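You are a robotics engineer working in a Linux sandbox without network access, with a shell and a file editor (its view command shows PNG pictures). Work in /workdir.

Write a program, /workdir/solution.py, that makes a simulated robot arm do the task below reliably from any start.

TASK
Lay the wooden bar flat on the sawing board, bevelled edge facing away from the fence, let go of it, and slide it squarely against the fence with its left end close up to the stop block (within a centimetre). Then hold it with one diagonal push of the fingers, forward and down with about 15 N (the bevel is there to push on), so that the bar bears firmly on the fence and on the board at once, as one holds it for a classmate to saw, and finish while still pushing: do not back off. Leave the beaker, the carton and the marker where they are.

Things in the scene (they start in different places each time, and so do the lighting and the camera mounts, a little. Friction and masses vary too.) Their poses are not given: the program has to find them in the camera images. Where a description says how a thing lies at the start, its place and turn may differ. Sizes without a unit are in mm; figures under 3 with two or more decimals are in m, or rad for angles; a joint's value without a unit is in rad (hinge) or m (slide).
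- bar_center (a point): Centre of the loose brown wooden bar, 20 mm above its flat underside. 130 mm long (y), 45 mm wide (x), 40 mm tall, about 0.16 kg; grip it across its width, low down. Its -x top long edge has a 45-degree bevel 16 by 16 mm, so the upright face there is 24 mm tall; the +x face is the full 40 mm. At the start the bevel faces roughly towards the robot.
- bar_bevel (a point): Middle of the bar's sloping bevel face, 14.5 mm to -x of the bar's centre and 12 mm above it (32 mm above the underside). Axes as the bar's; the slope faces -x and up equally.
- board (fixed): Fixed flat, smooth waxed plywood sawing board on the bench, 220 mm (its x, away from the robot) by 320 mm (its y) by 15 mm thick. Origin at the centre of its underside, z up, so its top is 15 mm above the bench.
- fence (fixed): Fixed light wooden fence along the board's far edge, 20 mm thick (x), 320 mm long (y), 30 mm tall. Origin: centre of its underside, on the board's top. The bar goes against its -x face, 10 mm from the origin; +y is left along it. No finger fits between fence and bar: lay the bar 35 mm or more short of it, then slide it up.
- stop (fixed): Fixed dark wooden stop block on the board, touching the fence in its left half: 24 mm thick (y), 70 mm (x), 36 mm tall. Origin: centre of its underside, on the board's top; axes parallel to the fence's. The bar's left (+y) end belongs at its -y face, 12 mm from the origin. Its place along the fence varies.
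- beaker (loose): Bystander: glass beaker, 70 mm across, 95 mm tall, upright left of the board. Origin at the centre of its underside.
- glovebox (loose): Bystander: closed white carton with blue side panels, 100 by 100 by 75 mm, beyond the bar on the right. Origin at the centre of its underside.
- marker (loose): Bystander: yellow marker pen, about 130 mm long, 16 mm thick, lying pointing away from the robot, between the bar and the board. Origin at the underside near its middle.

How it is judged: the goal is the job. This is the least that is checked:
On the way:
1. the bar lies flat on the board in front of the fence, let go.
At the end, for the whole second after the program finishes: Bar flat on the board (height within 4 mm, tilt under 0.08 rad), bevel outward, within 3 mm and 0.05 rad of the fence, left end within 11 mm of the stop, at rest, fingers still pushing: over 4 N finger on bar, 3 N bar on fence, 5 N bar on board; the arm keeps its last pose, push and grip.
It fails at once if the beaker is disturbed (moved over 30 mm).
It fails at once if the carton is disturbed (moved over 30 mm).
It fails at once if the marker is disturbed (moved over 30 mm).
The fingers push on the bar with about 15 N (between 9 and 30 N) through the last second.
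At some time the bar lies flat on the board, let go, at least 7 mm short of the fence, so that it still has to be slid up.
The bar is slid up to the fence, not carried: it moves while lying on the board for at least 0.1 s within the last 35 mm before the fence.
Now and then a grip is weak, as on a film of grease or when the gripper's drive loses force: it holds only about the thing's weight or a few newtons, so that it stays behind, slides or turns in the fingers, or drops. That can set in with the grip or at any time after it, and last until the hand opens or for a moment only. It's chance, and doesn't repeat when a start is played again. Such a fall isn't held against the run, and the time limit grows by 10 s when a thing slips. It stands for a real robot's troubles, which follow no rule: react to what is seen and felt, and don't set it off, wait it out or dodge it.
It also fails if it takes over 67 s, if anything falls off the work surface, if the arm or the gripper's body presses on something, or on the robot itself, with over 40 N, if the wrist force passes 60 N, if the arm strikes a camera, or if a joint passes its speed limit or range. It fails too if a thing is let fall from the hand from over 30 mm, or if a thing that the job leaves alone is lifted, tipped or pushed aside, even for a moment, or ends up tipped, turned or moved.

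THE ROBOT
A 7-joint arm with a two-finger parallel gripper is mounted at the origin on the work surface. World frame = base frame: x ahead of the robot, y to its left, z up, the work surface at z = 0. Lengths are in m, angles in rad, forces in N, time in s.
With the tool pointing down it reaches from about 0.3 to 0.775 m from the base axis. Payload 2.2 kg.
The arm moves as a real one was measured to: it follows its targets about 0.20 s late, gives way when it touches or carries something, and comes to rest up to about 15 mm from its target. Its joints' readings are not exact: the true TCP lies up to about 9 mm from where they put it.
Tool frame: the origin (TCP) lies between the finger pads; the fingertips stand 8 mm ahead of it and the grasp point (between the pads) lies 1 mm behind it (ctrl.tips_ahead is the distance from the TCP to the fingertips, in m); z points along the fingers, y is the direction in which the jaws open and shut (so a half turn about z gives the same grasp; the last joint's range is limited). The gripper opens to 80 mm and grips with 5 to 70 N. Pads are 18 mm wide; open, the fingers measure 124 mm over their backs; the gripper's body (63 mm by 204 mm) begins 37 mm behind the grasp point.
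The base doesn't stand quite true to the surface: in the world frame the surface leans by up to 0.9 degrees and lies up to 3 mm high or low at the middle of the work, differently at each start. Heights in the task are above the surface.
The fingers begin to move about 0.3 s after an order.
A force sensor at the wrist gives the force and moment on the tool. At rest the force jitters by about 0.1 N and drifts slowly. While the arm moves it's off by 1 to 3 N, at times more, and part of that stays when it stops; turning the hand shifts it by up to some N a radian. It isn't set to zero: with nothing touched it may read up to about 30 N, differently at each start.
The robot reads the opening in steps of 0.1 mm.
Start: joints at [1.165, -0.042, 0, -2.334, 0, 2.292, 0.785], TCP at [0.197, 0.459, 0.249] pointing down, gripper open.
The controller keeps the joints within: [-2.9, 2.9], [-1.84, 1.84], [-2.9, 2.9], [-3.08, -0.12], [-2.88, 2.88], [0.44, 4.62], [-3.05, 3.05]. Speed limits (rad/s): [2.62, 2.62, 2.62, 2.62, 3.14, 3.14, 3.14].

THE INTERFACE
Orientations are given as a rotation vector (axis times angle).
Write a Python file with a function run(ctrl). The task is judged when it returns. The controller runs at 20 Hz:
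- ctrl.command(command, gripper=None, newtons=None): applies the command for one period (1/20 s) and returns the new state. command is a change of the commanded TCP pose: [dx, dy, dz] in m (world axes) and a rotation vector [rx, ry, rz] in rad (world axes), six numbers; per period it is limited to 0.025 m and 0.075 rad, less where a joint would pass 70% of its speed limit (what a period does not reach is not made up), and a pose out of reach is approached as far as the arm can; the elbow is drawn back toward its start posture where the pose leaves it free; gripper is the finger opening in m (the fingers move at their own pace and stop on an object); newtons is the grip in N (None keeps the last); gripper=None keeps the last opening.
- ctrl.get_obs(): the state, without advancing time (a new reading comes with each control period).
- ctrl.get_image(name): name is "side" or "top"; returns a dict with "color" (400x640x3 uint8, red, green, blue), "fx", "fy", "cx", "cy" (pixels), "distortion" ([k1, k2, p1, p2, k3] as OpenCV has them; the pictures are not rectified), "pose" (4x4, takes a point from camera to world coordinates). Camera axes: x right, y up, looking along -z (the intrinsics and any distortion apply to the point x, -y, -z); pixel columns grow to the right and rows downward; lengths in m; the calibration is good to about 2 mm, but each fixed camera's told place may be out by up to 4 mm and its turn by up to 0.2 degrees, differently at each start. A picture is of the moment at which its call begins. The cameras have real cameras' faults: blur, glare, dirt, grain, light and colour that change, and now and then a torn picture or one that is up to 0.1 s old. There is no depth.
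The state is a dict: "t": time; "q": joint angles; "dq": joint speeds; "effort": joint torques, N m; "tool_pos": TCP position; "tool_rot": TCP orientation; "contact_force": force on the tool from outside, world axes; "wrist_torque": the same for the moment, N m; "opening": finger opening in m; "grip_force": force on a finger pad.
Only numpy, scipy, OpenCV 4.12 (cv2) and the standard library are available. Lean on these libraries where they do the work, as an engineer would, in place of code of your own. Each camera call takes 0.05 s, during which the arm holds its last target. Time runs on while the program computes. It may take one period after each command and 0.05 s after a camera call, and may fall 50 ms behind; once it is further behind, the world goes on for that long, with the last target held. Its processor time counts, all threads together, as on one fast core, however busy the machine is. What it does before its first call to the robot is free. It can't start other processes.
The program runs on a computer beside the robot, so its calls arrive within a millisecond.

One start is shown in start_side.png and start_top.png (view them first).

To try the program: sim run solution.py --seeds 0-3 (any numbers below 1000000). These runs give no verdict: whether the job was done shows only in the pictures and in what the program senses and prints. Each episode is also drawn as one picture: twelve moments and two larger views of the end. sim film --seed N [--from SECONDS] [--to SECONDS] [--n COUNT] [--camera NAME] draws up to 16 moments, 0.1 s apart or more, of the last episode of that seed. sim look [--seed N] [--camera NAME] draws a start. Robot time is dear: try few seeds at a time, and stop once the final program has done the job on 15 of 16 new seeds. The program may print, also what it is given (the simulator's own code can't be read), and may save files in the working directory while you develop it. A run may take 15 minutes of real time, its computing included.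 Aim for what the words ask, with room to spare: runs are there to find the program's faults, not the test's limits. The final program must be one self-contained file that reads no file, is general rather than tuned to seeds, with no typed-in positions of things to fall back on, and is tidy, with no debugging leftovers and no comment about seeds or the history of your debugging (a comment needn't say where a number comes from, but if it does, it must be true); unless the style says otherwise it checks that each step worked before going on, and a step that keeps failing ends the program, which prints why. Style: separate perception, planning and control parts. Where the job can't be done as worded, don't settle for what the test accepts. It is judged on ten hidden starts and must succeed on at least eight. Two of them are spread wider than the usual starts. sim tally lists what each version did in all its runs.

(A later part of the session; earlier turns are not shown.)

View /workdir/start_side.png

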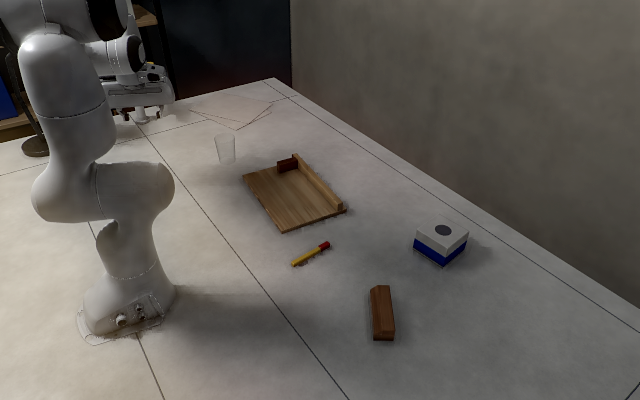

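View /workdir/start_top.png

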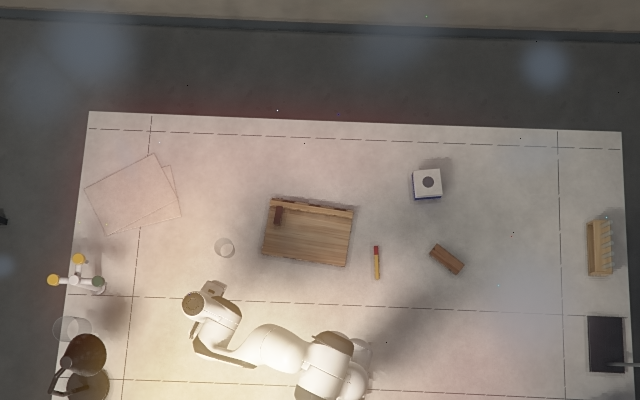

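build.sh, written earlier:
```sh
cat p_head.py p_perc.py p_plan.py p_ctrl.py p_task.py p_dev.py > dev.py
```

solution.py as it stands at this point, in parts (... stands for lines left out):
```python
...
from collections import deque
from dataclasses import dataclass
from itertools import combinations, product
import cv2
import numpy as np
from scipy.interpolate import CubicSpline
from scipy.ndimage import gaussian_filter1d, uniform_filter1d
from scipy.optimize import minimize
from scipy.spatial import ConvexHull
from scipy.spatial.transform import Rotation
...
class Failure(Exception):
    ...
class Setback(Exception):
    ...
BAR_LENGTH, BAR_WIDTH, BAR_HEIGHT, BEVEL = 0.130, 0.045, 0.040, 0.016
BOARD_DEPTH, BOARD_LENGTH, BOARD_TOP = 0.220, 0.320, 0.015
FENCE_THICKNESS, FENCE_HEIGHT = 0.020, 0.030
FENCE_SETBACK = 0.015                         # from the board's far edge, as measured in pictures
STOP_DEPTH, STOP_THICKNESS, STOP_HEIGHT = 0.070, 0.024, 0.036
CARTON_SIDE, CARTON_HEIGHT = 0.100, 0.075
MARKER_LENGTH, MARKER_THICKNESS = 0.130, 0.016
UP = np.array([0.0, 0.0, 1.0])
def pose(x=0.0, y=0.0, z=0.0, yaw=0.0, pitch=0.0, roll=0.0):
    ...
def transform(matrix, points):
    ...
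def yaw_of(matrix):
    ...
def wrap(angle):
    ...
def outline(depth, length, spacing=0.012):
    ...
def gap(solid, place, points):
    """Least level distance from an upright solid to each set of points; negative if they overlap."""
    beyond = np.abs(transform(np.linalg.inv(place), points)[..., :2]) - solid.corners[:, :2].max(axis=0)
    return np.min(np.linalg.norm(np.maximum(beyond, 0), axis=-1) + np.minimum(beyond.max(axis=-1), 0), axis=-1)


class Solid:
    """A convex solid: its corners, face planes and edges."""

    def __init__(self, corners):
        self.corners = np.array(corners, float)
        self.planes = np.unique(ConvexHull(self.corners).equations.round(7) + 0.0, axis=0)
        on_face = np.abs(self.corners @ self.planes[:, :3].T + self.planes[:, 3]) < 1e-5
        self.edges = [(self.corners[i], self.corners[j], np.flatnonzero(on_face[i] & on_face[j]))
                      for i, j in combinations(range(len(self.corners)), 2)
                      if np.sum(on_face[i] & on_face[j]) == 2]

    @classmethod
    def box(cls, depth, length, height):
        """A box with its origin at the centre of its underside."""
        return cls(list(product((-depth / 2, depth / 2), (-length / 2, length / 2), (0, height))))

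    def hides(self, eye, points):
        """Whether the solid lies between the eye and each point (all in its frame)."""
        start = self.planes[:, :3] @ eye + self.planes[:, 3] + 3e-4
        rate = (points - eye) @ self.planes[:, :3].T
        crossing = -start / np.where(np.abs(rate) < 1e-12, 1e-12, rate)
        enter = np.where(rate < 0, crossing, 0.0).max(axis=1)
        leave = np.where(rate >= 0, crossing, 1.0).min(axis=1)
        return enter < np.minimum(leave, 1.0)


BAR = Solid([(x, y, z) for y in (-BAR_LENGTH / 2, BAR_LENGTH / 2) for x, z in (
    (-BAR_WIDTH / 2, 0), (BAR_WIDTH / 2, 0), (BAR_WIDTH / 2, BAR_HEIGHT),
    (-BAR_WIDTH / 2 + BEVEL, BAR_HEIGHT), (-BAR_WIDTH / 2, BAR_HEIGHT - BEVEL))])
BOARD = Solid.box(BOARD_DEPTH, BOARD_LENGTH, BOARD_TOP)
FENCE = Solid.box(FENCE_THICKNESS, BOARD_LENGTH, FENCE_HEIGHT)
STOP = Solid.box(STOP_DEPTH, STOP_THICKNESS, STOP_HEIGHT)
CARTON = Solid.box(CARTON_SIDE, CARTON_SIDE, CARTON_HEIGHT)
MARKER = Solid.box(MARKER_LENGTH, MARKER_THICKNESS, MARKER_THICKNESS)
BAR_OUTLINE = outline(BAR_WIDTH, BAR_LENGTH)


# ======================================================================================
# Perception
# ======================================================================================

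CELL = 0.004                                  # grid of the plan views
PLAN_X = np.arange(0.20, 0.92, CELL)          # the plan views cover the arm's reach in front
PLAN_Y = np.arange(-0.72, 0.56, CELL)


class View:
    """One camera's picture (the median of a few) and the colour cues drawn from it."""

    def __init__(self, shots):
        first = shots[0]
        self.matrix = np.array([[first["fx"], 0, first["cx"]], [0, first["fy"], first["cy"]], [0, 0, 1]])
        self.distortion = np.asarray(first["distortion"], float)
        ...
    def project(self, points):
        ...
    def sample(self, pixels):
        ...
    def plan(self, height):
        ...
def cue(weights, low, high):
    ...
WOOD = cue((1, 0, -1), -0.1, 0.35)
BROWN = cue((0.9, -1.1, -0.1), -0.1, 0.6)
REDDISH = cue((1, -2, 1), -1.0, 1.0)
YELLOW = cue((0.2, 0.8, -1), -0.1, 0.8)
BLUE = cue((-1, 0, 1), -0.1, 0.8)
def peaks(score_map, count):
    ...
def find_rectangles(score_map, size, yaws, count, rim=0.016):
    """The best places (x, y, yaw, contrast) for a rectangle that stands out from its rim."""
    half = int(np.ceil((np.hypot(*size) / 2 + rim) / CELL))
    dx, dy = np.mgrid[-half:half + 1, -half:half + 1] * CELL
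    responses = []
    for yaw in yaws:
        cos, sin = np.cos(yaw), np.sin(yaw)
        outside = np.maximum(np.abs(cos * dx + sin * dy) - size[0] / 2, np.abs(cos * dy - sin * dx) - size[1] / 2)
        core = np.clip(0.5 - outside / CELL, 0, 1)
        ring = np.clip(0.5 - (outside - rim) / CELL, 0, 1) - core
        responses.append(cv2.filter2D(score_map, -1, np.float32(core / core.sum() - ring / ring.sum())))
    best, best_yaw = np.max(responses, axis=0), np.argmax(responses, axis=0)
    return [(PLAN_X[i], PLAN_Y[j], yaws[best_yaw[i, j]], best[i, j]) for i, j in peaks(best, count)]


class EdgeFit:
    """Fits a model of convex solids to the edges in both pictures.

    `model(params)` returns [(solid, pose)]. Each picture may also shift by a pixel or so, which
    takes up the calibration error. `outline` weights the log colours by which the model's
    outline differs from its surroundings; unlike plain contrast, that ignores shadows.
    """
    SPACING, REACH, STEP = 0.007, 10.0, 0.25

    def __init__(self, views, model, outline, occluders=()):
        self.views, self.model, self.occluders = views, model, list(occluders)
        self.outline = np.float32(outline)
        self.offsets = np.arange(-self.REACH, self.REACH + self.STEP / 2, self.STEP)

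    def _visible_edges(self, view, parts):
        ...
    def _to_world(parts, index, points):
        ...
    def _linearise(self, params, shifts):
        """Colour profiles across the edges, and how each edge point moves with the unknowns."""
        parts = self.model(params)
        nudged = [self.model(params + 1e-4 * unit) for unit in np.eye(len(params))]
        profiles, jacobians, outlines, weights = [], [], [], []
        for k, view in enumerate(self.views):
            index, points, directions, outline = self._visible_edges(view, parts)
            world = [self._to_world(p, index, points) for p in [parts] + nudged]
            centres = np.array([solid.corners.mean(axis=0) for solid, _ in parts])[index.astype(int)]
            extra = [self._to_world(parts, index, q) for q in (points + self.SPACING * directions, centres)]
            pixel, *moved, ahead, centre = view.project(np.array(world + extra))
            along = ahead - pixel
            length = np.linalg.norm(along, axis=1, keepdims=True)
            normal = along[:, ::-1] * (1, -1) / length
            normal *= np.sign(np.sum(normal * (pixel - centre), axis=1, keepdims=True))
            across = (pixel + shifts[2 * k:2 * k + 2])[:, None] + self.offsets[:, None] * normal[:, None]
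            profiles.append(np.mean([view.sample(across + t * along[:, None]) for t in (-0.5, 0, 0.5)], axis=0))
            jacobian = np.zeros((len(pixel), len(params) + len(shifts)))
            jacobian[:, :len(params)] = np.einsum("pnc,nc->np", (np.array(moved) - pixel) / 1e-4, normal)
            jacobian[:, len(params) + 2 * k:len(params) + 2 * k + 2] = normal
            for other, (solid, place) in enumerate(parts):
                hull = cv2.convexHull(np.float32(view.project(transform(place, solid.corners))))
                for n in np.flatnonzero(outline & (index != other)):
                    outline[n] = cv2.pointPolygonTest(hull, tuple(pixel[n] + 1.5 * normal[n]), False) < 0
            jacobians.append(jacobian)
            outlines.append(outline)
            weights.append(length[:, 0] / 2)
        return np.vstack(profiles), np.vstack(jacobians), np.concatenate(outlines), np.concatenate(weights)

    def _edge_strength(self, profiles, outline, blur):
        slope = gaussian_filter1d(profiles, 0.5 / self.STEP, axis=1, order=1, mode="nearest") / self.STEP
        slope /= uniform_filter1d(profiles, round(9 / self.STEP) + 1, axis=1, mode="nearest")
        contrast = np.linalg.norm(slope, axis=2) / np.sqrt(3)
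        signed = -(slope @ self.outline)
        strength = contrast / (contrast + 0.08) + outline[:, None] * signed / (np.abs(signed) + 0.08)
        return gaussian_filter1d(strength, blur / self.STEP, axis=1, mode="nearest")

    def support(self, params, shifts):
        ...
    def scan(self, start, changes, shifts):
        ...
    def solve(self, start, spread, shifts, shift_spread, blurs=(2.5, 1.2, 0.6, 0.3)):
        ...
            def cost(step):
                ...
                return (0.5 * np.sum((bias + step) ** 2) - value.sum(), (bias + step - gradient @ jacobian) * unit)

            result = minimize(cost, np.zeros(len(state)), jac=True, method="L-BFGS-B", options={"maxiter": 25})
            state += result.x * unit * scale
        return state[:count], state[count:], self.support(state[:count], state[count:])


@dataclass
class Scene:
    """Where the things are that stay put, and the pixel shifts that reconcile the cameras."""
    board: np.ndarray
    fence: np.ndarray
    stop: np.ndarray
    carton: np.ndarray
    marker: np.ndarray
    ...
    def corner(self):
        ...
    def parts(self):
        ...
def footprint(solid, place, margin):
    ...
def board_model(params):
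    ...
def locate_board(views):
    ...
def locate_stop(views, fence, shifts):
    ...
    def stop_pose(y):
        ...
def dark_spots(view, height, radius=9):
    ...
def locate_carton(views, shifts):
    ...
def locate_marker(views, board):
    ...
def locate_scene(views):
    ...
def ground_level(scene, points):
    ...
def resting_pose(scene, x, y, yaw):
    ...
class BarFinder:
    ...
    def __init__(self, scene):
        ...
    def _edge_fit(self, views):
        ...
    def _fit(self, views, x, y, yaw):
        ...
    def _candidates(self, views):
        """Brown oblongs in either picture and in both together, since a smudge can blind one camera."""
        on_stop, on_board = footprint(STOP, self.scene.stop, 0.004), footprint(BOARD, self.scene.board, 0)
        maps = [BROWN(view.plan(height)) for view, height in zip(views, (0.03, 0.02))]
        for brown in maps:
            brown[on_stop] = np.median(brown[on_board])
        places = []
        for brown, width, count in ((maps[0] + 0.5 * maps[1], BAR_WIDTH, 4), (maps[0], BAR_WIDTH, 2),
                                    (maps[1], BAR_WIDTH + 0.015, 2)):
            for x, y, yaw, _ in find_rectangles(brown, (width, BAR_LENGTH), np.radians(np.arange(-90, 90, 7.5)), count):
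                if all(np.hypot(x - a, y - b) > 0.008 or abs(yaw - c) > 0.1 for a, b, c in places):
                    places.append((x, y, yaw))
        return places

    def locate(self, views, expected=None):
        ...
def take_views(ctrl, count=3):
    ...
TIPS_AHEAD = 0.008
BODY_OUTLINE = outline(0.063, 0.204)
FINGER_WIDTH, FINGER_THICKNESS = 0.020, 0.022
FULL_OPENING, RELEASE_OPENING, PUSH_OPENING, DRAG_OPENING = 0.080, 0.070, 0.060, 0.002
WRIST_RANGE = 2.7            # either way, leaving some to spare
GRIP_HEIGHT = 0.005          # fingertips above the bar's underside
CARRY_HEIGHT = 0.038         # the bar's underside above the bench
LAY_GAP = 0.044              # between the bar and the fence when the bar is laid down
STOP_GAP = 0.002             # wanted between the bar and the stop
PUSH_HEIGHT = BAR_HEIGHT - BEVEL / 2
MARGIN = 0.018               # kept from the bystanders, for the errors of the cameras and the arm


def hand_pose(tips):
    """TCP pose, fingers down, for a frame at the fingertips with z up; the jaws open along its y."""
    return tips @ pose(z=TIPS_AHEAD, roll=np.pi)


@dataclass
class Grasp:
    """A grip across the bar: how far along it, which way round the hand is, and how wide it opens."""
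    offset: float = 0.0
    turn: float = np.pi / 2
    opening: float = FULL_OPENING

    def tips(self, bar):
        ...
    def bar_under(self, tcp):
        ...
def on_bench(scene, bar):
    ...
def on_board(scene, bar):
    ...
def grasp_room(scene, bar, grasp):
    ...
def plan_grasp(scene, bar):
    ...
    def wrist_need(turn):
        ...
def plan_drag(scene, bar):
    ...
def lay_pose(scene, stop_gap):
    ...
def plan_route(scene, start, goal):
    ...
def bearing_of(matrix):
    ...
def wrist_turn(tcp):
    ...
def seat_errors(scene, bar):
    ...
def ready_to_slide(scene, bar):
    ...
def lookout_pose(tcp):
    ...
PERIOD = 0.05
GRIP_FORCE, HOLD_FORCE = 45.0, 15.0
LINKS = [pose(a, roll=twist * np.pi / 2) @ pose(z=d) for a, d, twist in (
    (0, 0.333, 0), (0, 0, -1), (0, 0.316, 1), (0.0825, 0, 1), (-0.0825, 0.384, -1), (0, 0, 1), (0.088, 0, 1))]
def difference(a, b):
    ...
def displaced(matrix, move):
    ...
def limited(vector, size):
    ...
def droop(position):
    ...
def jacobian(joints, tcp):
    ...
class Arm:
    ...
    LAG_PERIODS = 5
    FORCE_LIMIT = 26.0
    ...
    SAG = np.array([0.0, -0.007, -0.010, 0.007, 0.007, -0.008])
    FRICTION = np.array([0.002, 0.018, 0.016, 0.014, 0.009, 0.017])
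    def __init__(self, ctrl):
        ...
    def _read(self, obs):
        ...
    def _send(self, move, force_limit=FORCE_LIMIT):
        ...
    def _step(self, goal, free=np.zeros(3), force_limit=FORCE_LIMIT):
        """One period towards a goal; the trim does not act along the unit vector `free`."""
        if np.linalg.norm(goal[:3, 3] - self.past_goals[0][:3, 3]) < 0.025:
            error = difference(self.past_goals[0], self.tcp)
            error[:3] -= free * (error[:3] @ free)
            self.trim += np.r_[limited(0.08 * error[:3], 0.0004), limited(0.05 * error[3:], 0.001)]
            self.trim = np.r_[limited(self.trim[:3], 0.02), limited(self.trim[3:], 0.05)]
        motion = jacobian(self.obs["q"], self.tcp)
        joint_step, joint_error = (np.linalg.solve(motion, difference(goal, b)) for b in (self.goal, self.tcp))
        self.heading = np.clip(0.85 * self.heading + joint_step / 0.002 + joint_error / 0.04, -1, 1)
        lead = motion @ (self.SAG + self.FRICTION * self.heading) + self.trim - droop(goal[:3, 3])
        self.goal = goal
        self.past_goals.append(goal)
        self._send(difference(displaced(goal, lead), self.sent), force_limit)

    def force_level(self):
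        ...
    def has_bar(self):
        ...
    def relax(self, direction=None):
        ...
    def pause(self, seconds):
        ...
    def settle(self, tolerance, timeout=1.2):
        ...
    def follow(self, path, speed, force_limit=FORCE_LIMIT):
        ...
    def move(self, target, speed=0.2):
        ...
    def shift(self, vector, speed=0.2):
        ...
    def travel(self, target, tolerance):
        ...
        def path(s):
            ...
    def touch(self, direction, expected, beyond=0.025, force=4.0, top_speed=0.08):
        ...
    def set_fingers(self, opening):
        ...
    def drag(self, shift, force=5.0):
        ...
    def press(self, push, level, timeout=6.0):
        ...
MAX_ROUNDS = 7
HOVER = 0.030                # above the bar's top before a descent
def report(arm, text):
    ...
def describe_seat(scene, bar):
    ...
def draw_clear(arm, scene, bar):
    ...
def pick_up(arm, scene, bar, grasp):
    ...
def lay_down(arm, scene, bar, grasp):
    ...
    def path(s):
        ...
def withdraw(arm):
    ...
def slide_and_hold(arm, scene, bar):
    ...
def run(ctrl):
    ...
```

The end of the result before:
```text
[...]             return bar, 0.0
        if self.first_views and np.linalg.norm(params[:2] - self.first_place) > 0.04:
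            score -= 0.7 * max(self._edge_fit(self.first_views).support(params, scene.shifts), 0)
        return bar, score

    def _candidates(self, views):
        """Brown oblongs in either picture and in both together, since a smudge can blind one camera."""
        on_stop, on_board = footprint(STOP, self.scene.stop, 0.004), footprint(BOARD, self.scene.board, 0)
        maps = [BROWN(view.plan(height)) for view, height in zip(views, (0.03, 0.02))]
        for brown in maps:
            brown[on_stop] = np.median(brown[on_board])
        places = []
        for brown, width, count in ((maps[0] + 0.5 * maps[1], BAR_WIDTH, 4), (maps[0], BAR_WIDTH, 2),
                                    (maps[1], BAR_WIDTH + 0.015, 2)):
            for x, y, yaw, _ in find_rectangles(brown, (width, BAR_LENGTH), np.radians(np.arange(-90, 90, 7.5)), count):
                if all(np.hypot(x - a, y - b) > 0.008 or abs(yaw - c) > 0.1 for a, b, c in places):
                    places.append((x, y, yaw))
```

```bash
cd /workdir; python3 - <<'E'
import re
def rep(s,a,b):
    assert a in s,a
    return s.replace(a,b)
s=open('p_perc.py').read()
a=s.index("class EdgeFit"); b=s.index("@dataclass\nclass Scene")
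e=s[a:b]
e=rep(e,"`outline` weights the log colours by which the model's\n    outline differs from its surroundings; unlike plain contrast, that ignores shadows.","`hue` weights the log colours by which the model differs\n    from its surroundings; along its outline that tells true edges from those of shadows.")
e=rep(e,"model, outline, occluders=()","model, hue, occluders=()")
e=rep(e,"self.outline = np.float32(outline)","self.hue = np.float32(hue)").replace("self.outline","self.hue")
e=rep(e,'''self._visible_edges(view, parts)
''','''self._visible_edges(view, parts)
            if len(index) == 0:
                continue
''')
e="\n".join(l if '"""' in l or 'surroundings' in l else re.sub(r'\bjacobians\b','motions',re.sub(r'\bjacobian\b','motion',re.sub(r'\boutlines\b','outers',re.sub(r'\boutline\b','outer',l)))) for l in e.split("\n"))
e=rep(e,'''    SPACING, REACH, STEP = 0.007, 10.0, 0.25
''','''    SPACING = 0.007              # between points along an edge
    REACH, STEP = 10.0, 0.25     # of the profiles across an edge, in pixels
''')
s=s[:a]+e+s[b:]
s=rep(s,"on_stop, on_board = footprint","stop_cells, board_cells = footprint").replace("brown[on_stop] = np.median(brown[on_board])","brown[stop_cells] = np.median(brown[board_cells])")
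s=rep(s,"footprint(STOP, self.scene.stop, 0.004), footprint(BOARD, self.scene.board, 0)","footprint(STOP, self.scene.stop, 0.004), footprint(BOARD, self.scene.board, 0)")
s=rep(s,'''    """One camera's picture (the median of a few) and the colour cues drawn from it."""''','''    """One camera's picture (the median of a few). Lists of views hold the top one, then the side one."""''')
open('p_perc.py','w').write(s)
c=open('p_ctrl.py').read()
c=rep(c,"        joint_step, joint_error = (np.linalg.solve(motion, difference(goal, b)) for b in (self.goal, self.tcp))\n","""        to_joints = np.linalg.pinv(motion, rcond=0.015)
        joint_step, joint_error = to_joints @ difference(goal, self.goal), to_joints @ difference(goal, self.tcp)
""")
open('p_ctrl.py','w').write(c)
E
sh build.sh; awk 'length>120{print FILENAME": "FNR}' solution.py; tail -n +472 solution.py | sed -n '1,175p;/^# The task/,$p' | head -340; sim run solution.py --seeds 1000-1007 | grep -v drawn
```

```text
                if all(np.hypot(x - a, y - b) > 0.008 or abs(yaw - c) > 0.1 for a, b, c in places):
                    places.append((x, y, yaw))
        return places

    def locate(self, views, expected=None):
        """Pose of the bar on its underside, with the bevel on the expected side (at first the robot's)."""
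        places = self._candidates(views)
        if expected is not None:
            heading = yaw_of(expected)
            places = [(x, y, heading + wrap(2 * (yaw - heading)) / 2) for x, y, yaw in places]
            places.append((*expected[:2, 3], heading))
        fits = [self._fit(views, *place) for place in places]
        bar, _ = max(fits, key=lambda f: f[1])
        fits.append(self._fit(views, *bar[:2, 3], yaw_of(bar)))
        bar, score = max(fits, key=lambda f: f[1])
        if score < (0.18 if self.first_views else 0.33):
            raise Setback("the bar is not clear in the pictures")
        if self.first_views is None:
            self.first_views, self.first_place = views, bar[:2, 3]
        return bar


def take_views(ctrl, count=3):
    shots = [[ctrl.get_image(name) for name in ("top", "side")] for _ in range(count)]
    return [View(series) for series in zip(*shots)]


# ======================================================================================
# Planning
# ======================================================================================

TIPS_AHEAD = 0.008
BODY_OUTLINE = outline(0.063, 0.204)
FINGER_WIDTH, FINGER_THICKNESS = 0.020, 0.022
FULL_OPENING, RELEASE_OPENING, PUSH_OPENING, DRAG_OPENING = 0.080, 0.070, 0.060, 0.002
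WRIST_RANGE = 2.7            # either way, leaving some to spare
GRIP_HEIGHT = 0.005          # fingertips above the bar's underside
CARRY_HEIGHT = 0.038         # the bar's underside above the bench
LAY_GAP = 0.044              # between the bar and the fence when the bar is laid down
STOP_GAP = 0.002             # wanted between the bar and the stop
PUSH_HEIGHT = BAR_HEIGHT - BEVEL / 2
MARGIN = 0.018               # kept from the bystanders, for the errors of the cameras and the arm


def hand_pose(tips):
    """TCP pose, fingers down, for a frame at the fingertips with z up; the jaws open along its y."""
    return tips @ pose(z=TIPS_AHEAD, roll=np.pi)


@dataclass
class Grasp:
    """A grip across the bar: how far along it, which way round the hand is, and how wide it opens."""
    offset: float = 0.0
    turn: float = np.pi / 2
    opening: float = FULL_OPENING

    def tips(self, bar):
        """The fingertip frame, level with the bar's underside."""
        return bar @ pose(y=self.offset, yaw=self.turn)

    def bar_under(self, tcp):
        return tcp @ np.linalg.inv(hand_pose(self.tips(np.eye(4))))


def on_bench(scene, bar):
    return ground_level(scene, transform(bar, BAR_OUTLINE)).max() < scene.board[2, 3] + BOARD_TOP / 2


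def on_board(scene, bar):
    return ground_level(scene, bar[:3, 3]) > scene.board[2, 3] + BOARD_TOP / 2


def grasp_room(scene, bar, grasp):
    """What is left of the margins round the open hand at a grasp; negative if too tight."""
    tips = grasp.tips(bar)
    fingers = transform(tips, outline(FINGER_WIDTH, grasp.opening + 2 * FINGER_THICKNESS))
    room = [gap(CARTON, scene.carton, transform(tips, BODY_OUTLINE)) - MARGIN,
            gap(MARKER, scene.marker, fingers) - MARGIN,
            gap(FENCE, scene.fence, fingers), gap(STOP, scene.stop, fingers) - 0.006]
    if on_bench(scene, bar):
        room.append(gap(BOARD, scene.board, fingers) - 0.008)
    return min(room)


def plan_grasp(scene, bar):
    """The most central grasp with room for the hand, or None."""
    def wrist_need(turn):
        ends = (bar, lay_pose(scene, 0))
        return max(WRIST_RANGE, *(abs(wrist_turn(Grasp(turn=turn).tips(end))) for end in ends))

    turn = min((np.pi / 2, -np.pi / 2), key=wrist_need)
    for opening, offset in product((FULL_OPENING, RELEASE_OPENING), sorted(np.arange(-6, 7) * 0.005, key=abs)):
        grasp = Grasp(offset, turn, opening)
        if grasp_room(scene, bar, grasp) >= 0:
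            return grasp
    return None


def plan_drag(scene, bar):
    """The shortest level shift that gives the hand room at the bar without nearing anything else."""
    obstacles = scene.parts if on_bench(scene, bar) else scene.parts[1:]
    points = transform(bar, BAR_OUTLINE)
    least = [min(gap(solid, place, points) - 0.002, MARGIN) for solid, place in obstacles]
    turns = sorted(np.radians(np.arange(-165, 181, 15)), key=abs)
    for distance, turn in product(np.arange(0.02, 0.13, 0.01), turns):
        shift = (bar @ pose(yaw=turn))[:3, 0] * (-distance, -distance, 0)
        swept = (points + np.linspace(0, 1, 6)[:, None, None] * shift).reshape(-1, 3)
        if (grasp_room(scene, pose(*shift) @ bar, Grasp()) > 0.008
                and all(gap(*part, swept) >= limit for part, limit in zip(obstacles, least))):
            return shift
    raise Failure("there is no room to grip the bar, nor to draw it clear")


def lay_pose(scene, stop_gap):
    """Pose of the bar on the board, parallel to the fence and short of it."""
    return scene.corner @ pose(-LAY_GAP - BAR_WIDTH / 2, -stop_gap - BAR_LENGTH / 2)


def plan_route(scene, start, goal):
    """Level route (x, y, yaw) of the carried bar: round what is tall, and if it can, round the marker."""
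    s = np.linspace(0, 1, 31)
    a, b = start[:2, 3], goal[:2, 3]
    yaws = yaw_of(start) + s * wrap(yaw_of(goal) - yaw_of(start))
    points = np.array([transform(pose(yaw=yaw), BAR_OUTLINE[::2]) for yaw in yaws])
    sideways = np.array([b[1] - a[1], a[0] - b[0]])
    bends = np.array(list(product(np.linspace(-0.75, 0.75, 11), repeat=2)))
    bulge = bends @ np.array([3 * s * (1 - s) ** 2, 3 * s ** 2 * (1 - s)])
    routes = a + s[:, None] * (b - a) + bulge[..., None] * sideways
    swept = points + np.pad(routes, ((0, 0), (0, 0), (0, 1)))[:, :, None]
    cost = np.linalg.norm(np.diff(routes, axis=1), axis=2).sum(axis=1)
    for solid, place, wanted, weight in ((CARTON, scene.carton, 0.04, 3000), (FENCE, scene.fence, 0.035, 1000),
                                         (STOP, scene.stop, 0.02, 1000), (MARKER, scene.marker, 0.03, 100)):
        cost += weight * np.sum(np.maximum(wanted - gap(solid, place, swept), 0) ** 2, axis=1)
    radius = np.linalg.norm(routes, axis=2)
    cost += 1000 * np.sum((radius - np.clip(radius, 0.34, 0.74)) ** 2, axis=1)
    return np.column_stack([routes[np.argmin(cost)], yaws])


def bearing_of(matrix):
    return np.arctan2(matrix[1, 3], matrix[0, 3])


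def wrist_turn(tcp):
    """How far the downward hand is turned from the middle of the last joint's range."""
    return wrap(np.arctan2(tcp[1, 0], tcp[0, 0]) - bearing_of(tcp) - np.pi / 4)


def seat_errors(scene, bar):
    """The bar's gap to the fence, its gap to the stop, its turn from square and its tilt."""
    local = np.linalg.inv(scene.corner) @ bar
    return (-local[0, 3] - BAR_WIDTH / 2, -local[1, 3] - BAR_LENGTH / 2, yaw_of(local),
            np.arccos(min(local[2, 2], 1.0)))


def ready_to_slide(scene, bar):
    fence_gap, stop_gap, turn, tilt = seat_errors(scene, bar)
    return 0.015 < fence_gap < 0.065 and -0.03 < stop_gap < 0.010 and abs(turn) < 0.1 and tilt < 0.08


def lookout_pose(tcp):
    """A pose to the left of the present one, from which the arm hides nothing under it."""
    bearing = min(bearing_of(tcp) + 0.6, 1.2)
    return hand_pose(pose(0.43 * np.cos(bearing), 0.43 * np.sin(bearing), 0.19, bearing + 0.3))


# ======================================================================================
# Control
# ======================================================================================

PERIOD = 0.05
GRIP_FORCE, HOLD_FORCE = 45.0, 15.0
LINKS = [pose(a, roll=twist * np.pi / 2) @ pose(z=d) for a, d, twist in (
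    (0, 0.333, 0), (0, 0, -1), (0, 0.316, 1), (0.0825, 0, 1), (-0.0825, 0.384, -1), (0, 0, 1), (0.088, 0, 1))]


# The task
# ======================================================================================

MAX_ROUNDS = 7
HOVER = 0.030                # above the bar's top before a descent


def report(arm, text):
    print(f"{arm.ctrl.get_obs()['t']:5.1f} s  {text}")


def describe_seat(scene, bar):
    fence_gap, stop_gap, turn, _ = seat_errors(scene, bar)
    return f"{1e3 * fence_gap:.1f} mm from the fence, {1e3 * stop_gap:.1f} mm from the stop, turned {turn:+.3f} rad"


def draw_clear(arm, scene, bar):
    """Draws the bar, by the fingertips on its top, to where there is room to grip it."""
    shift, drop = plan_drag(scene, bar), HOVER + 0.015
    report(arm, f"no room to grip: drawing the bar {1e3 * np.linalg.norm(shift):.0f} mm clear")
    arm.opening = DRAG_OPENING
    arm.travel(hand_pose(bar @ pose(BEVEL / 2, 0, BAR_HEIGHT + drop)), 0.002)
    if arm.touch(-UP, drop, beyond=0.012) is None:
        raise Setback("the fingers missed the top of the bar")
    arm.drag(shift)
    return pose(*shift) @ bar


def pick_up(arm, scene, bar, grasp):
    """Feels for the ground beside the bar, grips it low down and lifts it."""
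    drop, down = BAR_HEIGHT + HOVER, -bar[:3, 2]
    above = hand_pose(grasp.tips(bar) @ pose(z=drop))
    arm.opening = grasp.opening
    arm.travel(above, 0.003)
    gone = arm.touch(down, drop)
    if gone is not None and gone < drop - 0.018:
        # A finger has landed on the bar: high up it is the far finger, lower down the one over the bevel.
        aside = bar[:3, 0] * (0.009 if drop - gone > BAR_HEIGHT - BEVEL / 2 else -0.009)
        report(arm, "a finger landed on the bar: moving over")
        arm.move(pose(*aside) @ above)
        arm.settle(0.002)
        gone = arm.touch(down, drop)
    if gone is None or gone < drop - 0.018:
        raise Setback("the fingers did not get down beside the bar")
    report(arm, f"ground felt {1e3 * (drop - gone):+.1f} mm from where it was seen")
    arm.shift(-down * GRIP_HEIGHT)
    arm.settle(0.003, 0.4)
    arm.set_fingers(0.0)
    if not arm.has_bar():
        raise Setback(f"the fingers shut to {1e3 * arm.obs['opening']:.0f} mm, which is not the bar's width")
    arm.holding = True
    lifted = hand_pose(grasp.tips(pose(yaw=yaw_of(bar))))
    lifted[:3, 3] = arm.goal[:3, 3] + UP * (CARRY_HEIGHT - BOARD_TOP * on_board(scene, bar))
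    arm.move(lifted, 0.1)
    arm.settle(0.005, 0.5)


def lay_down(arm, scene, bar, grasp):
    """Carries the bar to the board, feels for the board and then the stop, and lets go."""
    short = 0.018
    route = plan_route(scene, bar, lay_pose(scene, short))
    spline = CubicSpline(np.linspace(0, 1, len(route)), route)
    height = arm.goal[2, 3] - TIPS_AHEAD

    def path(s):
        x, y, yaw = spline(s)
        return hand_pose(grasp.tips(pose(x, y, height, yaw)))
    arm.follow(path, 0.28, force_limit=14.0)
    arm.settle(0.004)
    if arm.touch(-UP, CARRY_HEIGHT - BOARD_TOP, beyond=0.035, force=5.0) is None:
        raise Setback("the board was not felt under the bar")
    arm.shift(UP * 0.002)
    arm.settle(0.002, 0.5)
    left = scene.corner[:3, 1]
    gone = arm.touch(left, short, beyond=0.035)
    report(arm, "the stop was not felt" if gone is None else f"stop felt after {1e3 * gone:.1f} mm")
    arm.shift(-left * STOP_GAP)
    arm.settle(0.0015, 0.6)
    arm.set_fingers(RELEASE_OPENING)


def withdraw(arm):
    """Sets down whatever is still in the fingers, lets go, rises and clears the cameras' view."""
    arm.holding = False
    arm.relax()
    if arm.opening == 0.0:
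        arm.pause(0.5)
        if arm.obs["opening"] > BAR_WIDTH - BEVEL - 0.003:
            arm.touch(-UP, 0.015, beyond=0.05)
        arm.set_fingers(RELEASE_OPENING)
    arm.shift(UP * max(0.095 - arm.goal[2, 3], 0), 0.14)
    arm.opening = FULL_OPENING
    arm.travel(lookout_pose(arm.goal), 0.02)


def slide_and_hold(arm, scene, bar):
    """Pushes on the bevel with both fingertips: level up to the fence, then forward and down."""
    stand_off, drop = 0.020, 0.06
    fence_gap, stop_gap, _, _ = seat_errors(scene, bar)
    forward, left = scene.corner[:3, 0], scene.corner[:3, 1]
    behind = pose(*bar[:3, 3], yaw_of(scene.corner)) @ pose(-BAR_WIDTH / 2 - stand_off - FINGER_WIDTH / 2, -0.006)
    arm.opening = PUSH_OPENING
    arm.travel(hand_pose(behind @ pose(z=drop)), 0.004)
    gone = arm.touch(-UP, drop)
    if gone is None or gone < drop - 0.018:
        raise Setback("the fingertips did not find the board behind the bar")
    arm.shift(UP * PUSH_HEIGHT)
    arm.settle(0.002)
    level = arm.force_level()
    veer = np.arctan(np.clip((stop_gap - STOP_GAP) / fence_gap, 0, 0.2))
    expected = (stand_off + BEVEL / 2 + fence_gap) / np.cos(veer)
    gone = arm.touch(np.cos(veer) * forward + np.sin(veer) * left, expected, beyond=0.02, top_speed=0.05)
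    if gone is None or gone < expected - 0.015:
        raise Setback("the bar did not slide up to the fence")
    report(arm, f"fence felt {1e3 * (gone - expected):+.1f} mm from where it was seen")
    applied = arm.press(HOLD_FORCE * (forward - UP) / np.sqrt(2), level)
    report(arm, f"holding with {applied @ forward:.1f} N forward and {-applied @ UP:.1f} N down")


def run(ctrl):
    """Each round looks at the bar and does what is due next: draw it clear, lay it down, or slide and hold."""
    arm = Arm(ctrl)
    finder = expected = None
    trouble = "the bar keeps ending up in the wrong place"
    for _ in range(MAX_ROUNDS):
        try:
            if expected is not None:
                withdraw(arm)
            views = take_views(ctrl, 3 if finder else 5)
            finder = finder or BarFinder(locate_scene(views))
            scene = finder.scene
            expected = bar = finder.locate(views, expected)
            report(arm, "bar seen " + describe_seat(scene, bar))
            if ready_to_slide(scene, bar):
                slide_and_hold(arm, scene, bar)
                return
            grasp = plan_grasp(scene, bar)
            if grasp is None:
                expected = draw_clear(arm, scene, bar)
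                continue
            pick_up(arm, scene, bar, grasp)
            lay_down(arm, scene, bar, grasp)
            expected = lay_pose(scene, STOP_GAP)
        except Setback as setback:
            trouble = str(setback)
            report(arm, f"setback: {trouble}")
            if arm.opening == 0.0:
                expected = grasp.bar_under(arm.tcp)
        except Failure as failure:
            trouble = str(failure)
            break
    report(arm, f"giving up: {trouble}")
seed 1000: ran (30.45 s, 1.55 s of it while the program computed)
  peaks (forces smoothed over 0.04 s; joint_speed as a share of its limit): {'wrist_N': 15.37, 'joint_speed': 0.32}
  printed:
      1.5 s  bar seen 40.6 mm from the fence, 389.8 mm from the stop, turned +0.046 rad
      6.9 s  ground felt +1.9 mm from where it was seen
     15.0 s  stop felt after 17.0 mm
     19.8 s  bar seen 44.3 mm from the fence, 0.7 mm from the stop, turned -0.006 rad
     27.8 s  fence felt +1.9 mm from where it was seen
     29.1 s  holding with 11.1 N forward and 10.3 N down
seed 1001: ran (31.65 s, 1.4 s of it while the program computed)
  peaks (forces smoothed over 0.04 s; joint_speed as a share of its limit): {'wrist_N': 15.31, 'joint_speed': 0.33}
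  printed:
      1.4 s  bar seen 311.7 mm from the fence, 495.8 mm from the stop, turned -0.970 rad
      7.5 s  ground felt -1.1 mm from where it was seen
     16.8 s  stop felt after 19.2 mm
     21.4 s  bar seen 40.6 mm from the fence, 0.6 mm from the stop, turned -0.009 rad
     28.9 s  fence felt +0.0 mm from where it was seen
     30.4 s  holding with 11.3 N forward and 10.4 N down
seed 1002: ran (29.89 s, 1.34 s of it while the program computed)
  peaks (forces smoothed over 0.04 s; joint_speed as a share of its limit): {'wrist_N': 15.09, 'joint_speed': 0.27}
  printed:
      1.4 s  bar seen 178.2 mm from the fence, 501.1 mm from the stop, turned -1.100 rad
      6.8 s  ground felt +6.4 mm from where it was seen
     16.1 s  stop felt after 21.8 mm
     20.1 s  bar seen 40.5 mm from the fence, 0.6 mm from the stop, turned -0.001 rad
     27.2 s  fence felt +0.1 mm from where it was seen
     28.6 s  holding with 10.7 N forward and 10.6 N down
seed 1003: ran (28.92 s, 1.42 s of it while the program computed)
  peaks (forces smoothed over 0.04 s; joint_speed as a share of its limit): {'wrist_N': 15.64, 'joint_speed': 0.34}
  printed:
      1.5 s  bar seen 140.7 mm from the fence, 333.7 mm from the stop, turned -0.232 rad
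      6.9 s  ground felt -0.1 mm from where it was seen
     14.5 s  stop felt after 18.1 mm
     18.8 s  bar seen 42.4 mm from the fence, 2.1 mm from the stop, turned -0.015 rad
     26.2 s  fence felt +2.6 mm from where it was seen
     27.6 s  holding with 11.0 N forward and 10.4 N down
seed 1004: ran (30.98 s, 1.48 s of it while the program computed)
  peaks (forces smoothed over 0.04 s; joint_speed as a share of its limit): {'wrist_N': 15.37, 'joint_speed': 0.41}
  printed:
      1.5 s  bar seen 144.5 mm from the fence, 492.4 mm from the stop, turned +0.503 rad
      7.5 s  ground felt -3.1 mm from where it was seen
     15.9 s  stop felt after 16.1 mm
     20.4 s  bar seen 44.6 mm from the fence, 2.5 mm from the stop, turned -0.004 rad
     28.3 s  fence felt +0.8 mm from where it was seen
     29.7 s  holding with 10.8 N forward and 10.1 N down
seed 1005: ran (30.1 s, 1.6 s of it while the program computed)
  peaks (forces smoothed over 0.04 s; joint_speed as a share of its limit): {'wrist_N': 15.4, 'joint_speed': 0.47}
  printed:
      1.6 s  bar seen 161.1 mm from the fence, 382.2 mm from the stop, turned +0.658 rad
      7.3 s  ground felt -2.3 mm from where it was seen
     15.4 s  stop felt after 15.3 mm
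     19.9 s  bar seen 46.5 mm from the fence, 2.4 mm from the stop, turned -0.009 rad
     27.4 s  fence felt +3.8 mm from where it was seen
     28.8 s  holding with 10.9 N forward and 10.6 N down
seed 1006: ran (29.46 s, 1.41 s of it while the program computed)
  peaks (forces smoothed over 0.04 s; joint_speed as a share of its limit): {'wrist_N': 15.42, 'joint_speed': 0.3}
  printed:
      1.5 s  bar seen 137.4 mm from the fence, 292.7 mm from the stop, turned -0.221 rad
      7.2 s  ground felt -1.7 mm from where it was seen
     14.3 s  stop felt after 15.0 mm
     18.9 s  bar seen 41.8 mm from the fence, 0.2 mm from the stop, turned -0.011 rad
     26.8 s  fence felt +2.0 mm from where it was seen
     28.2 s  holding with 11.1 N forward and 10.4 N down
seed 1007: ran (32.17 s, 1.52 s of it while the program computed)
  peaks (forces smoothed over 0.04 s; joint_speed as a share of its limit): {'wrist_N': 14.92, 'joint_speed': 0.41}
  printed:
      1.5 s  bar seen 106.3 mm from the fence, 556.5 mm from the stop, turned +0.777 rad
      7.5 s  ground felt -0.3 mm from where it was seen
     16.8 s  stop felt after 13.9 mm
     21.5 s  bar seen 47.1 mm from the fence, 1.5 mm from the stop, turned -0.003 rad
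     29.5 s  fence felt +4.7 mm from where it was seen
     30.9 s  holding with 10.9 N forward and 10.5 N down
8 run
```

```bash
cd /workdir; sim run solution.py --seeds 1008-1015 | grep -v drawn; sim tally | tail -3; ls pics | grep _10; python3 - <<'E'
import cv2,glob,numpy as np
T=[]
for s in range(1000,1016):
    im=cv2.imread(sorted(glob.glob(f'/workdir/pics/film_*_{s}.png'))[-1]); c=im[675+90:675+330,600+170:600+490]
    c=cv2.resize(c,None,fx=1.5,fy=1.5,interpolation=cv2.INTER_CUBIC); cv2.putText(c,str(s),(5,20),0,.7,(0,255,255),2); T.append(c)
cv2.imwrite('/workdir/z.png',np.vstack([np.hstack(T[i:i+4]) for i in range(0,16,4)]))
E
```

View /workdir/z.png

```text
seed 1008: ran (38.35 s, 1.75 s of it while the program computed)
  peaks (forces smoothed over 0.04 s; joint_speed as a share of its limit): {'wrist_N': 15.15, 'joint_speed': 0.45}
  printed:
      1.5 s  bar seen 186.4 mm from the fence, 364.4 mm from the stop, turned -0.214 rad
      1.5 s  no room to grip: drawing the bar 30 mm clear
     11.9 s  bar seen 208.1 mm from the fence, 362.5 mm from the stop, turned -0.332 rad
     16.1 s  ground felt +1.9 mm from where it was seen
     24.4 s  stop felt after 19.6 mm
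     28.4 s  bar seen 41.8 mm from the fence, -0.3 mm from the stop, turned +0.004 rad
     35.6 s  fence felt +0.6 mm from where it was seen
     37.0 s  holding with 10.9 N forward and 10.2 N down
seed 1009: ran (31.39 s, 1.49 s of it while the program computed)
  peaks (forces smoothed over 0.04 s; joint_speed as a share of its limit): {'wrist_N': 14.87, 'joint_speed': 0.35}
  printed:
      1.5 s  bar seen 80.0 mm from the fence, 512.2 mm from the stop, turned +0.495 rad
      7.8 s  ground felt -1.3 mm from where it was seen
     16.6 s  stop felt after 17.5 mm
     20.9 s  bar seen 43.5 mm from the fence, 1.5 mm from the stop, turned -0.013 rad
     28.6 s  fence felt +2.2 mm from where it was seen
     30.1 s  holding with 10.7 N forward and 10.4 N down
seed 1010: ran (29.1 s, 1.45 s of it while the program computed)
  peaks (forces smoothed over 0.04 s; joint_speed as a share of its limit): {'wrist_N': 15.78, 'joint_speed': 0.42}
  printed:
      1.5 s  bar seen 287.8 mm from the fence, 238.0 mm from the stop, turned -0.110 rad
      6.7 s  ground felt -0.2 mm from where it was seen
     14.0 s  stop felt after 15.5 mm
     18.5 s  bar seen 47.8 mm from the fence, 1.6 mm from the stop, turned -0.005 rad
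     26.4 s  fence felt +5.2 mm from where it was seen
     27.8 s  holding with 11.2 N forward and 10.5 N down
seed 1011: ran (29.84 s, 1.49 s of it while the program computed)
  peaks (forces smoothed over 0.04 s; joint_speed as a share of its limit): {'wrist_N': 14.79, 'joint_speed': 0.47}
  printed:
      1.5 s  bar seen 36.4 mm from the fence, 328.9 mm from the stop, turned +0.967 rad
      6.8 s  ground felt +0.8 mm from where it was seen
     15.0 s  stop felt after 11.5 mm
     19.7 s  bar seen 39.1 mm from the fence, 0.4 mm from the stop, turned -0.020 rad
     27.2 s  fence felt -1.3 mm from where it was seen
     28.5 s  holding with 10.8 N forward and 10.1 N down
seed 1012: ran (29.89 s, 1.49 s of it while the program computed)
  peaks (forces smoothed over 0.04 s; joint_speed as a share of its limit): {'wrist_N': 15.45, 'joint_speed': 0.38}
  printed:
      1.6 s  bar seen 291.4 mm from the fence, 315.8 mm from the stop, turned -0.090 rad
      6.9 s  ground felt +4.0 mm from where it was seen
     15.0 s  stop felt after 17.3 mm
     19.5 s  bar seen 36.3 mm from the fence, 1.6 mm from the stop, turned +0.000 rad
     27.0 s  fence felt -5.6 mm from where it was seen
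     28.6 s  holding with 11.1 N forward and 10.5 N down
seed 1013: ran (40.78 s, 2.02 s of it while the program computed)
  peaks (forces smoothed over 0.04 s; joint_speed as a share of its limit): {'wrist_N': 15.52, 'joint_speed': 0.49}
  printed:
      1.6 s  bar seen 91.7 mm from the fence, 379.6 mm from the stop, turned +0.099 rad
      1.6 s  no room to grip: drawing the bar 60 mm clear
     12.9 s  bar seen 148.0 mm from the fence, 386.3 mm from the stop, turned +0.045 rad
     17.2 s  ground felt -0.7 mm from where it was seen
     25.4 s  stop felt after 16.4 mm
     30.0 s  bar seen 45.3 mm from the fence, 2.7 mm from the stop, turned +0.001 rad
     38.1 s  fence felt +4.0 mm from where it was seen
     39.5 s  holding with 11.4 N forward and 10.4 N down
seed 1014: ran (32.02 s, 1.52 s of it while the program computed)
  peaks (forces smoothed over 0.04 s; joint_speed as a share of its limit): {'wrist_N': 14.99, 'joint_speed': 0.31}
  printed:
      1.6 s  bar seen 277.4 mm from the fence, 549.4 mm from the stop, turned -0.330 rad
      7.3 s  ground felt +4.5 mm from where it was seen
     17.0 s  stop felt after 17.3 mm
     21.7 s  bar seen 39.7 mm from the fence, -0.2 mm from the stop, turned -0.001 rad
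     29.4 s  fence felt -3.7 mm from where it was seen
     30.7 s  holding with 11.4 N forward and 10.6 N down
seed 1015: ran (29.77 s, 1.48 s of it while the program computed)
  peaks (forces smoothed over 0.04 s; joint_speed as a share of its limit): {'wrist_N': 15.49, 'joint_speed': 0.46}
  printed:
      1.6 s  bar seen 31.2 mm from the fence, 369.2 mm from the stop, turned +0.823 rad
      7.0 s  ground felt -1.0 mm from where it was seen
     14.9 s  stop felt after 17.3 mm
     19.4 s  bar seen 49.9 mm from the fence, 0.9 mm from the stop, turned -0.008 rad
     27.1 s  fence felt +8.1 mm from where it was seen
     28.5 s  holding with 10.7 N forward and 10.6 N down
8 run
version 8, dev_inj.py: 4 runs, on seeds 20-23; peak wrist force 16 N, highest fall 20 mm, largest shift of a thing to be left alone 0 mm
version 9, dev_inj.py: 6 runs, on seeds 0,2,30-33; peak wrist force 16 N, highest fall 18 mm, largest shift of a thing to be left alone 0 mm
version 10, solution.py as it stands: 16 runs, on seeds 1000-1015; peak wrist force 16 N, highest fall 1 mm, largest shift of a thing to be left alone 0 mm
film_100_1000.png
film_100_1001.png
film_100_1002.png
film_100_1003.png
film_100_1004.png
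film_100_1005.png
film_100_1006.png
film_100_1007.png
film_108_1008.png
film_108_1009.png
film_108_1010.png
film_108_1011.png
film_108_1012.png
film_108_1013.png
film_108_1014.png
film_108_1015.png
film_33_10.png
```

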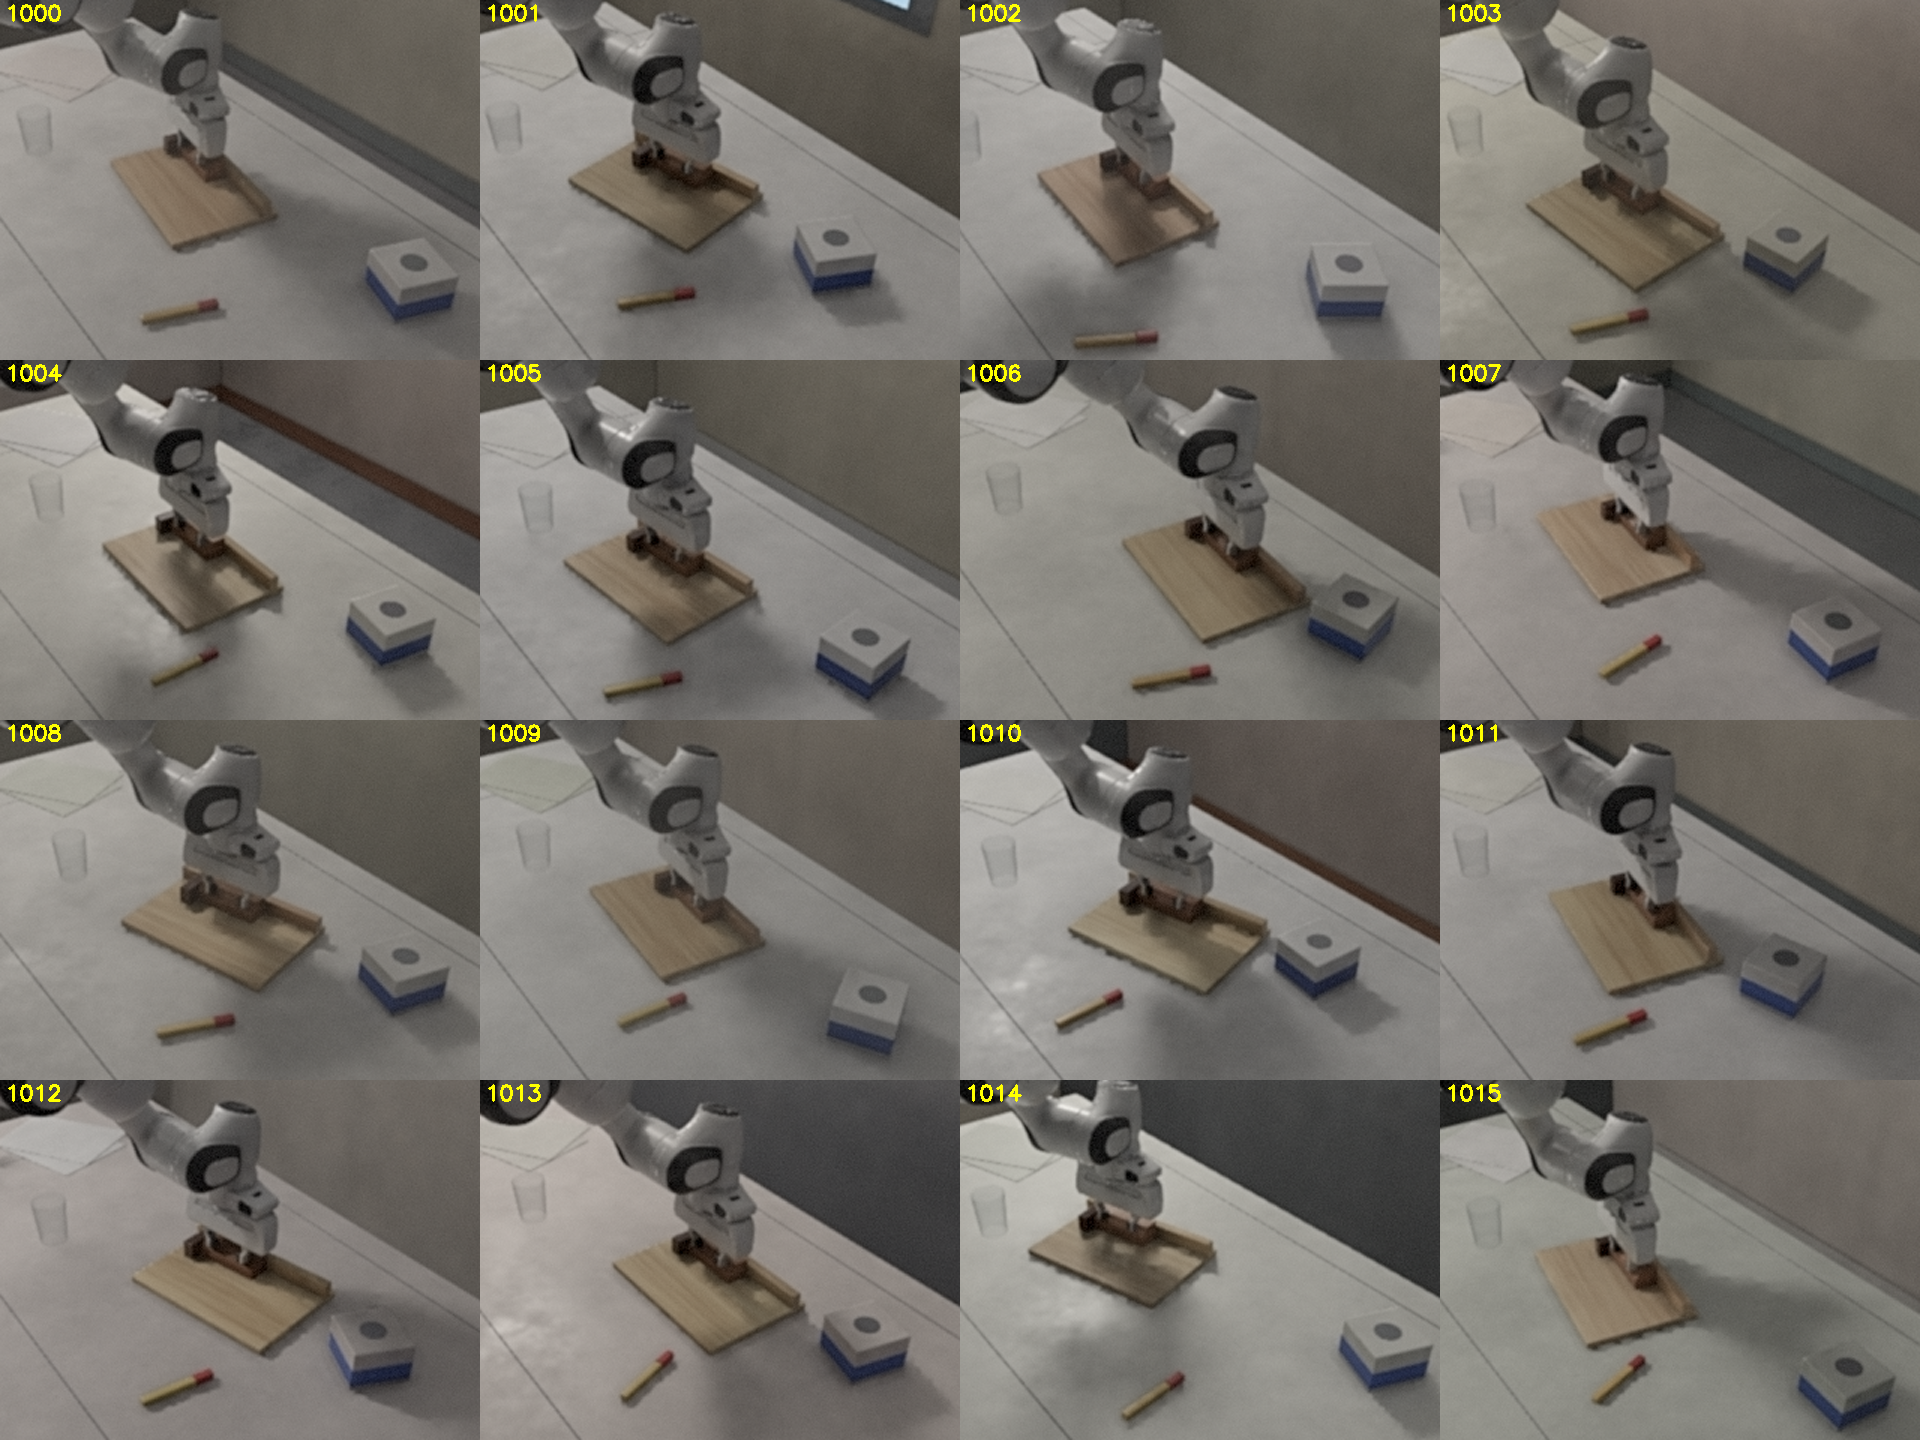

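```bash
cd /workdir; grep -n -i "dbg\|seed\|pickle\|open(\|inject" solution.py; python3 - <<'E'
import ast,re
src=open('solution.py').read(); t=ast.parse(src)
names=[n.name for n in ast.walk(t) if isinstance(n,(ast.FunctionDef,ast.ClassDef))]+[x.id for n in t.body if isinstance(n,ast.Assign) for x in ast.walk(n.targets[0]) if isinstance(x,ast.Name)]+[a.asname or a.name for n in t.body if isinstance(n,(ast.Import,ast.ImportFrom)) for a in n.names]
print('unused:',[n for n in names if len(re.findall(r'\b'+n+r'\b',src))<2], len(src.splitlines()),'lines')
E
sim tally | tail -1
```

```text
unused: ['run'] 1012 lines
version 10, solution.py as it stands: 16 runs, on seeds 1000-1015; peak wrist force 16 N, highest fall 1 mm, largest shift of a thing to be left alone 0 mm
```

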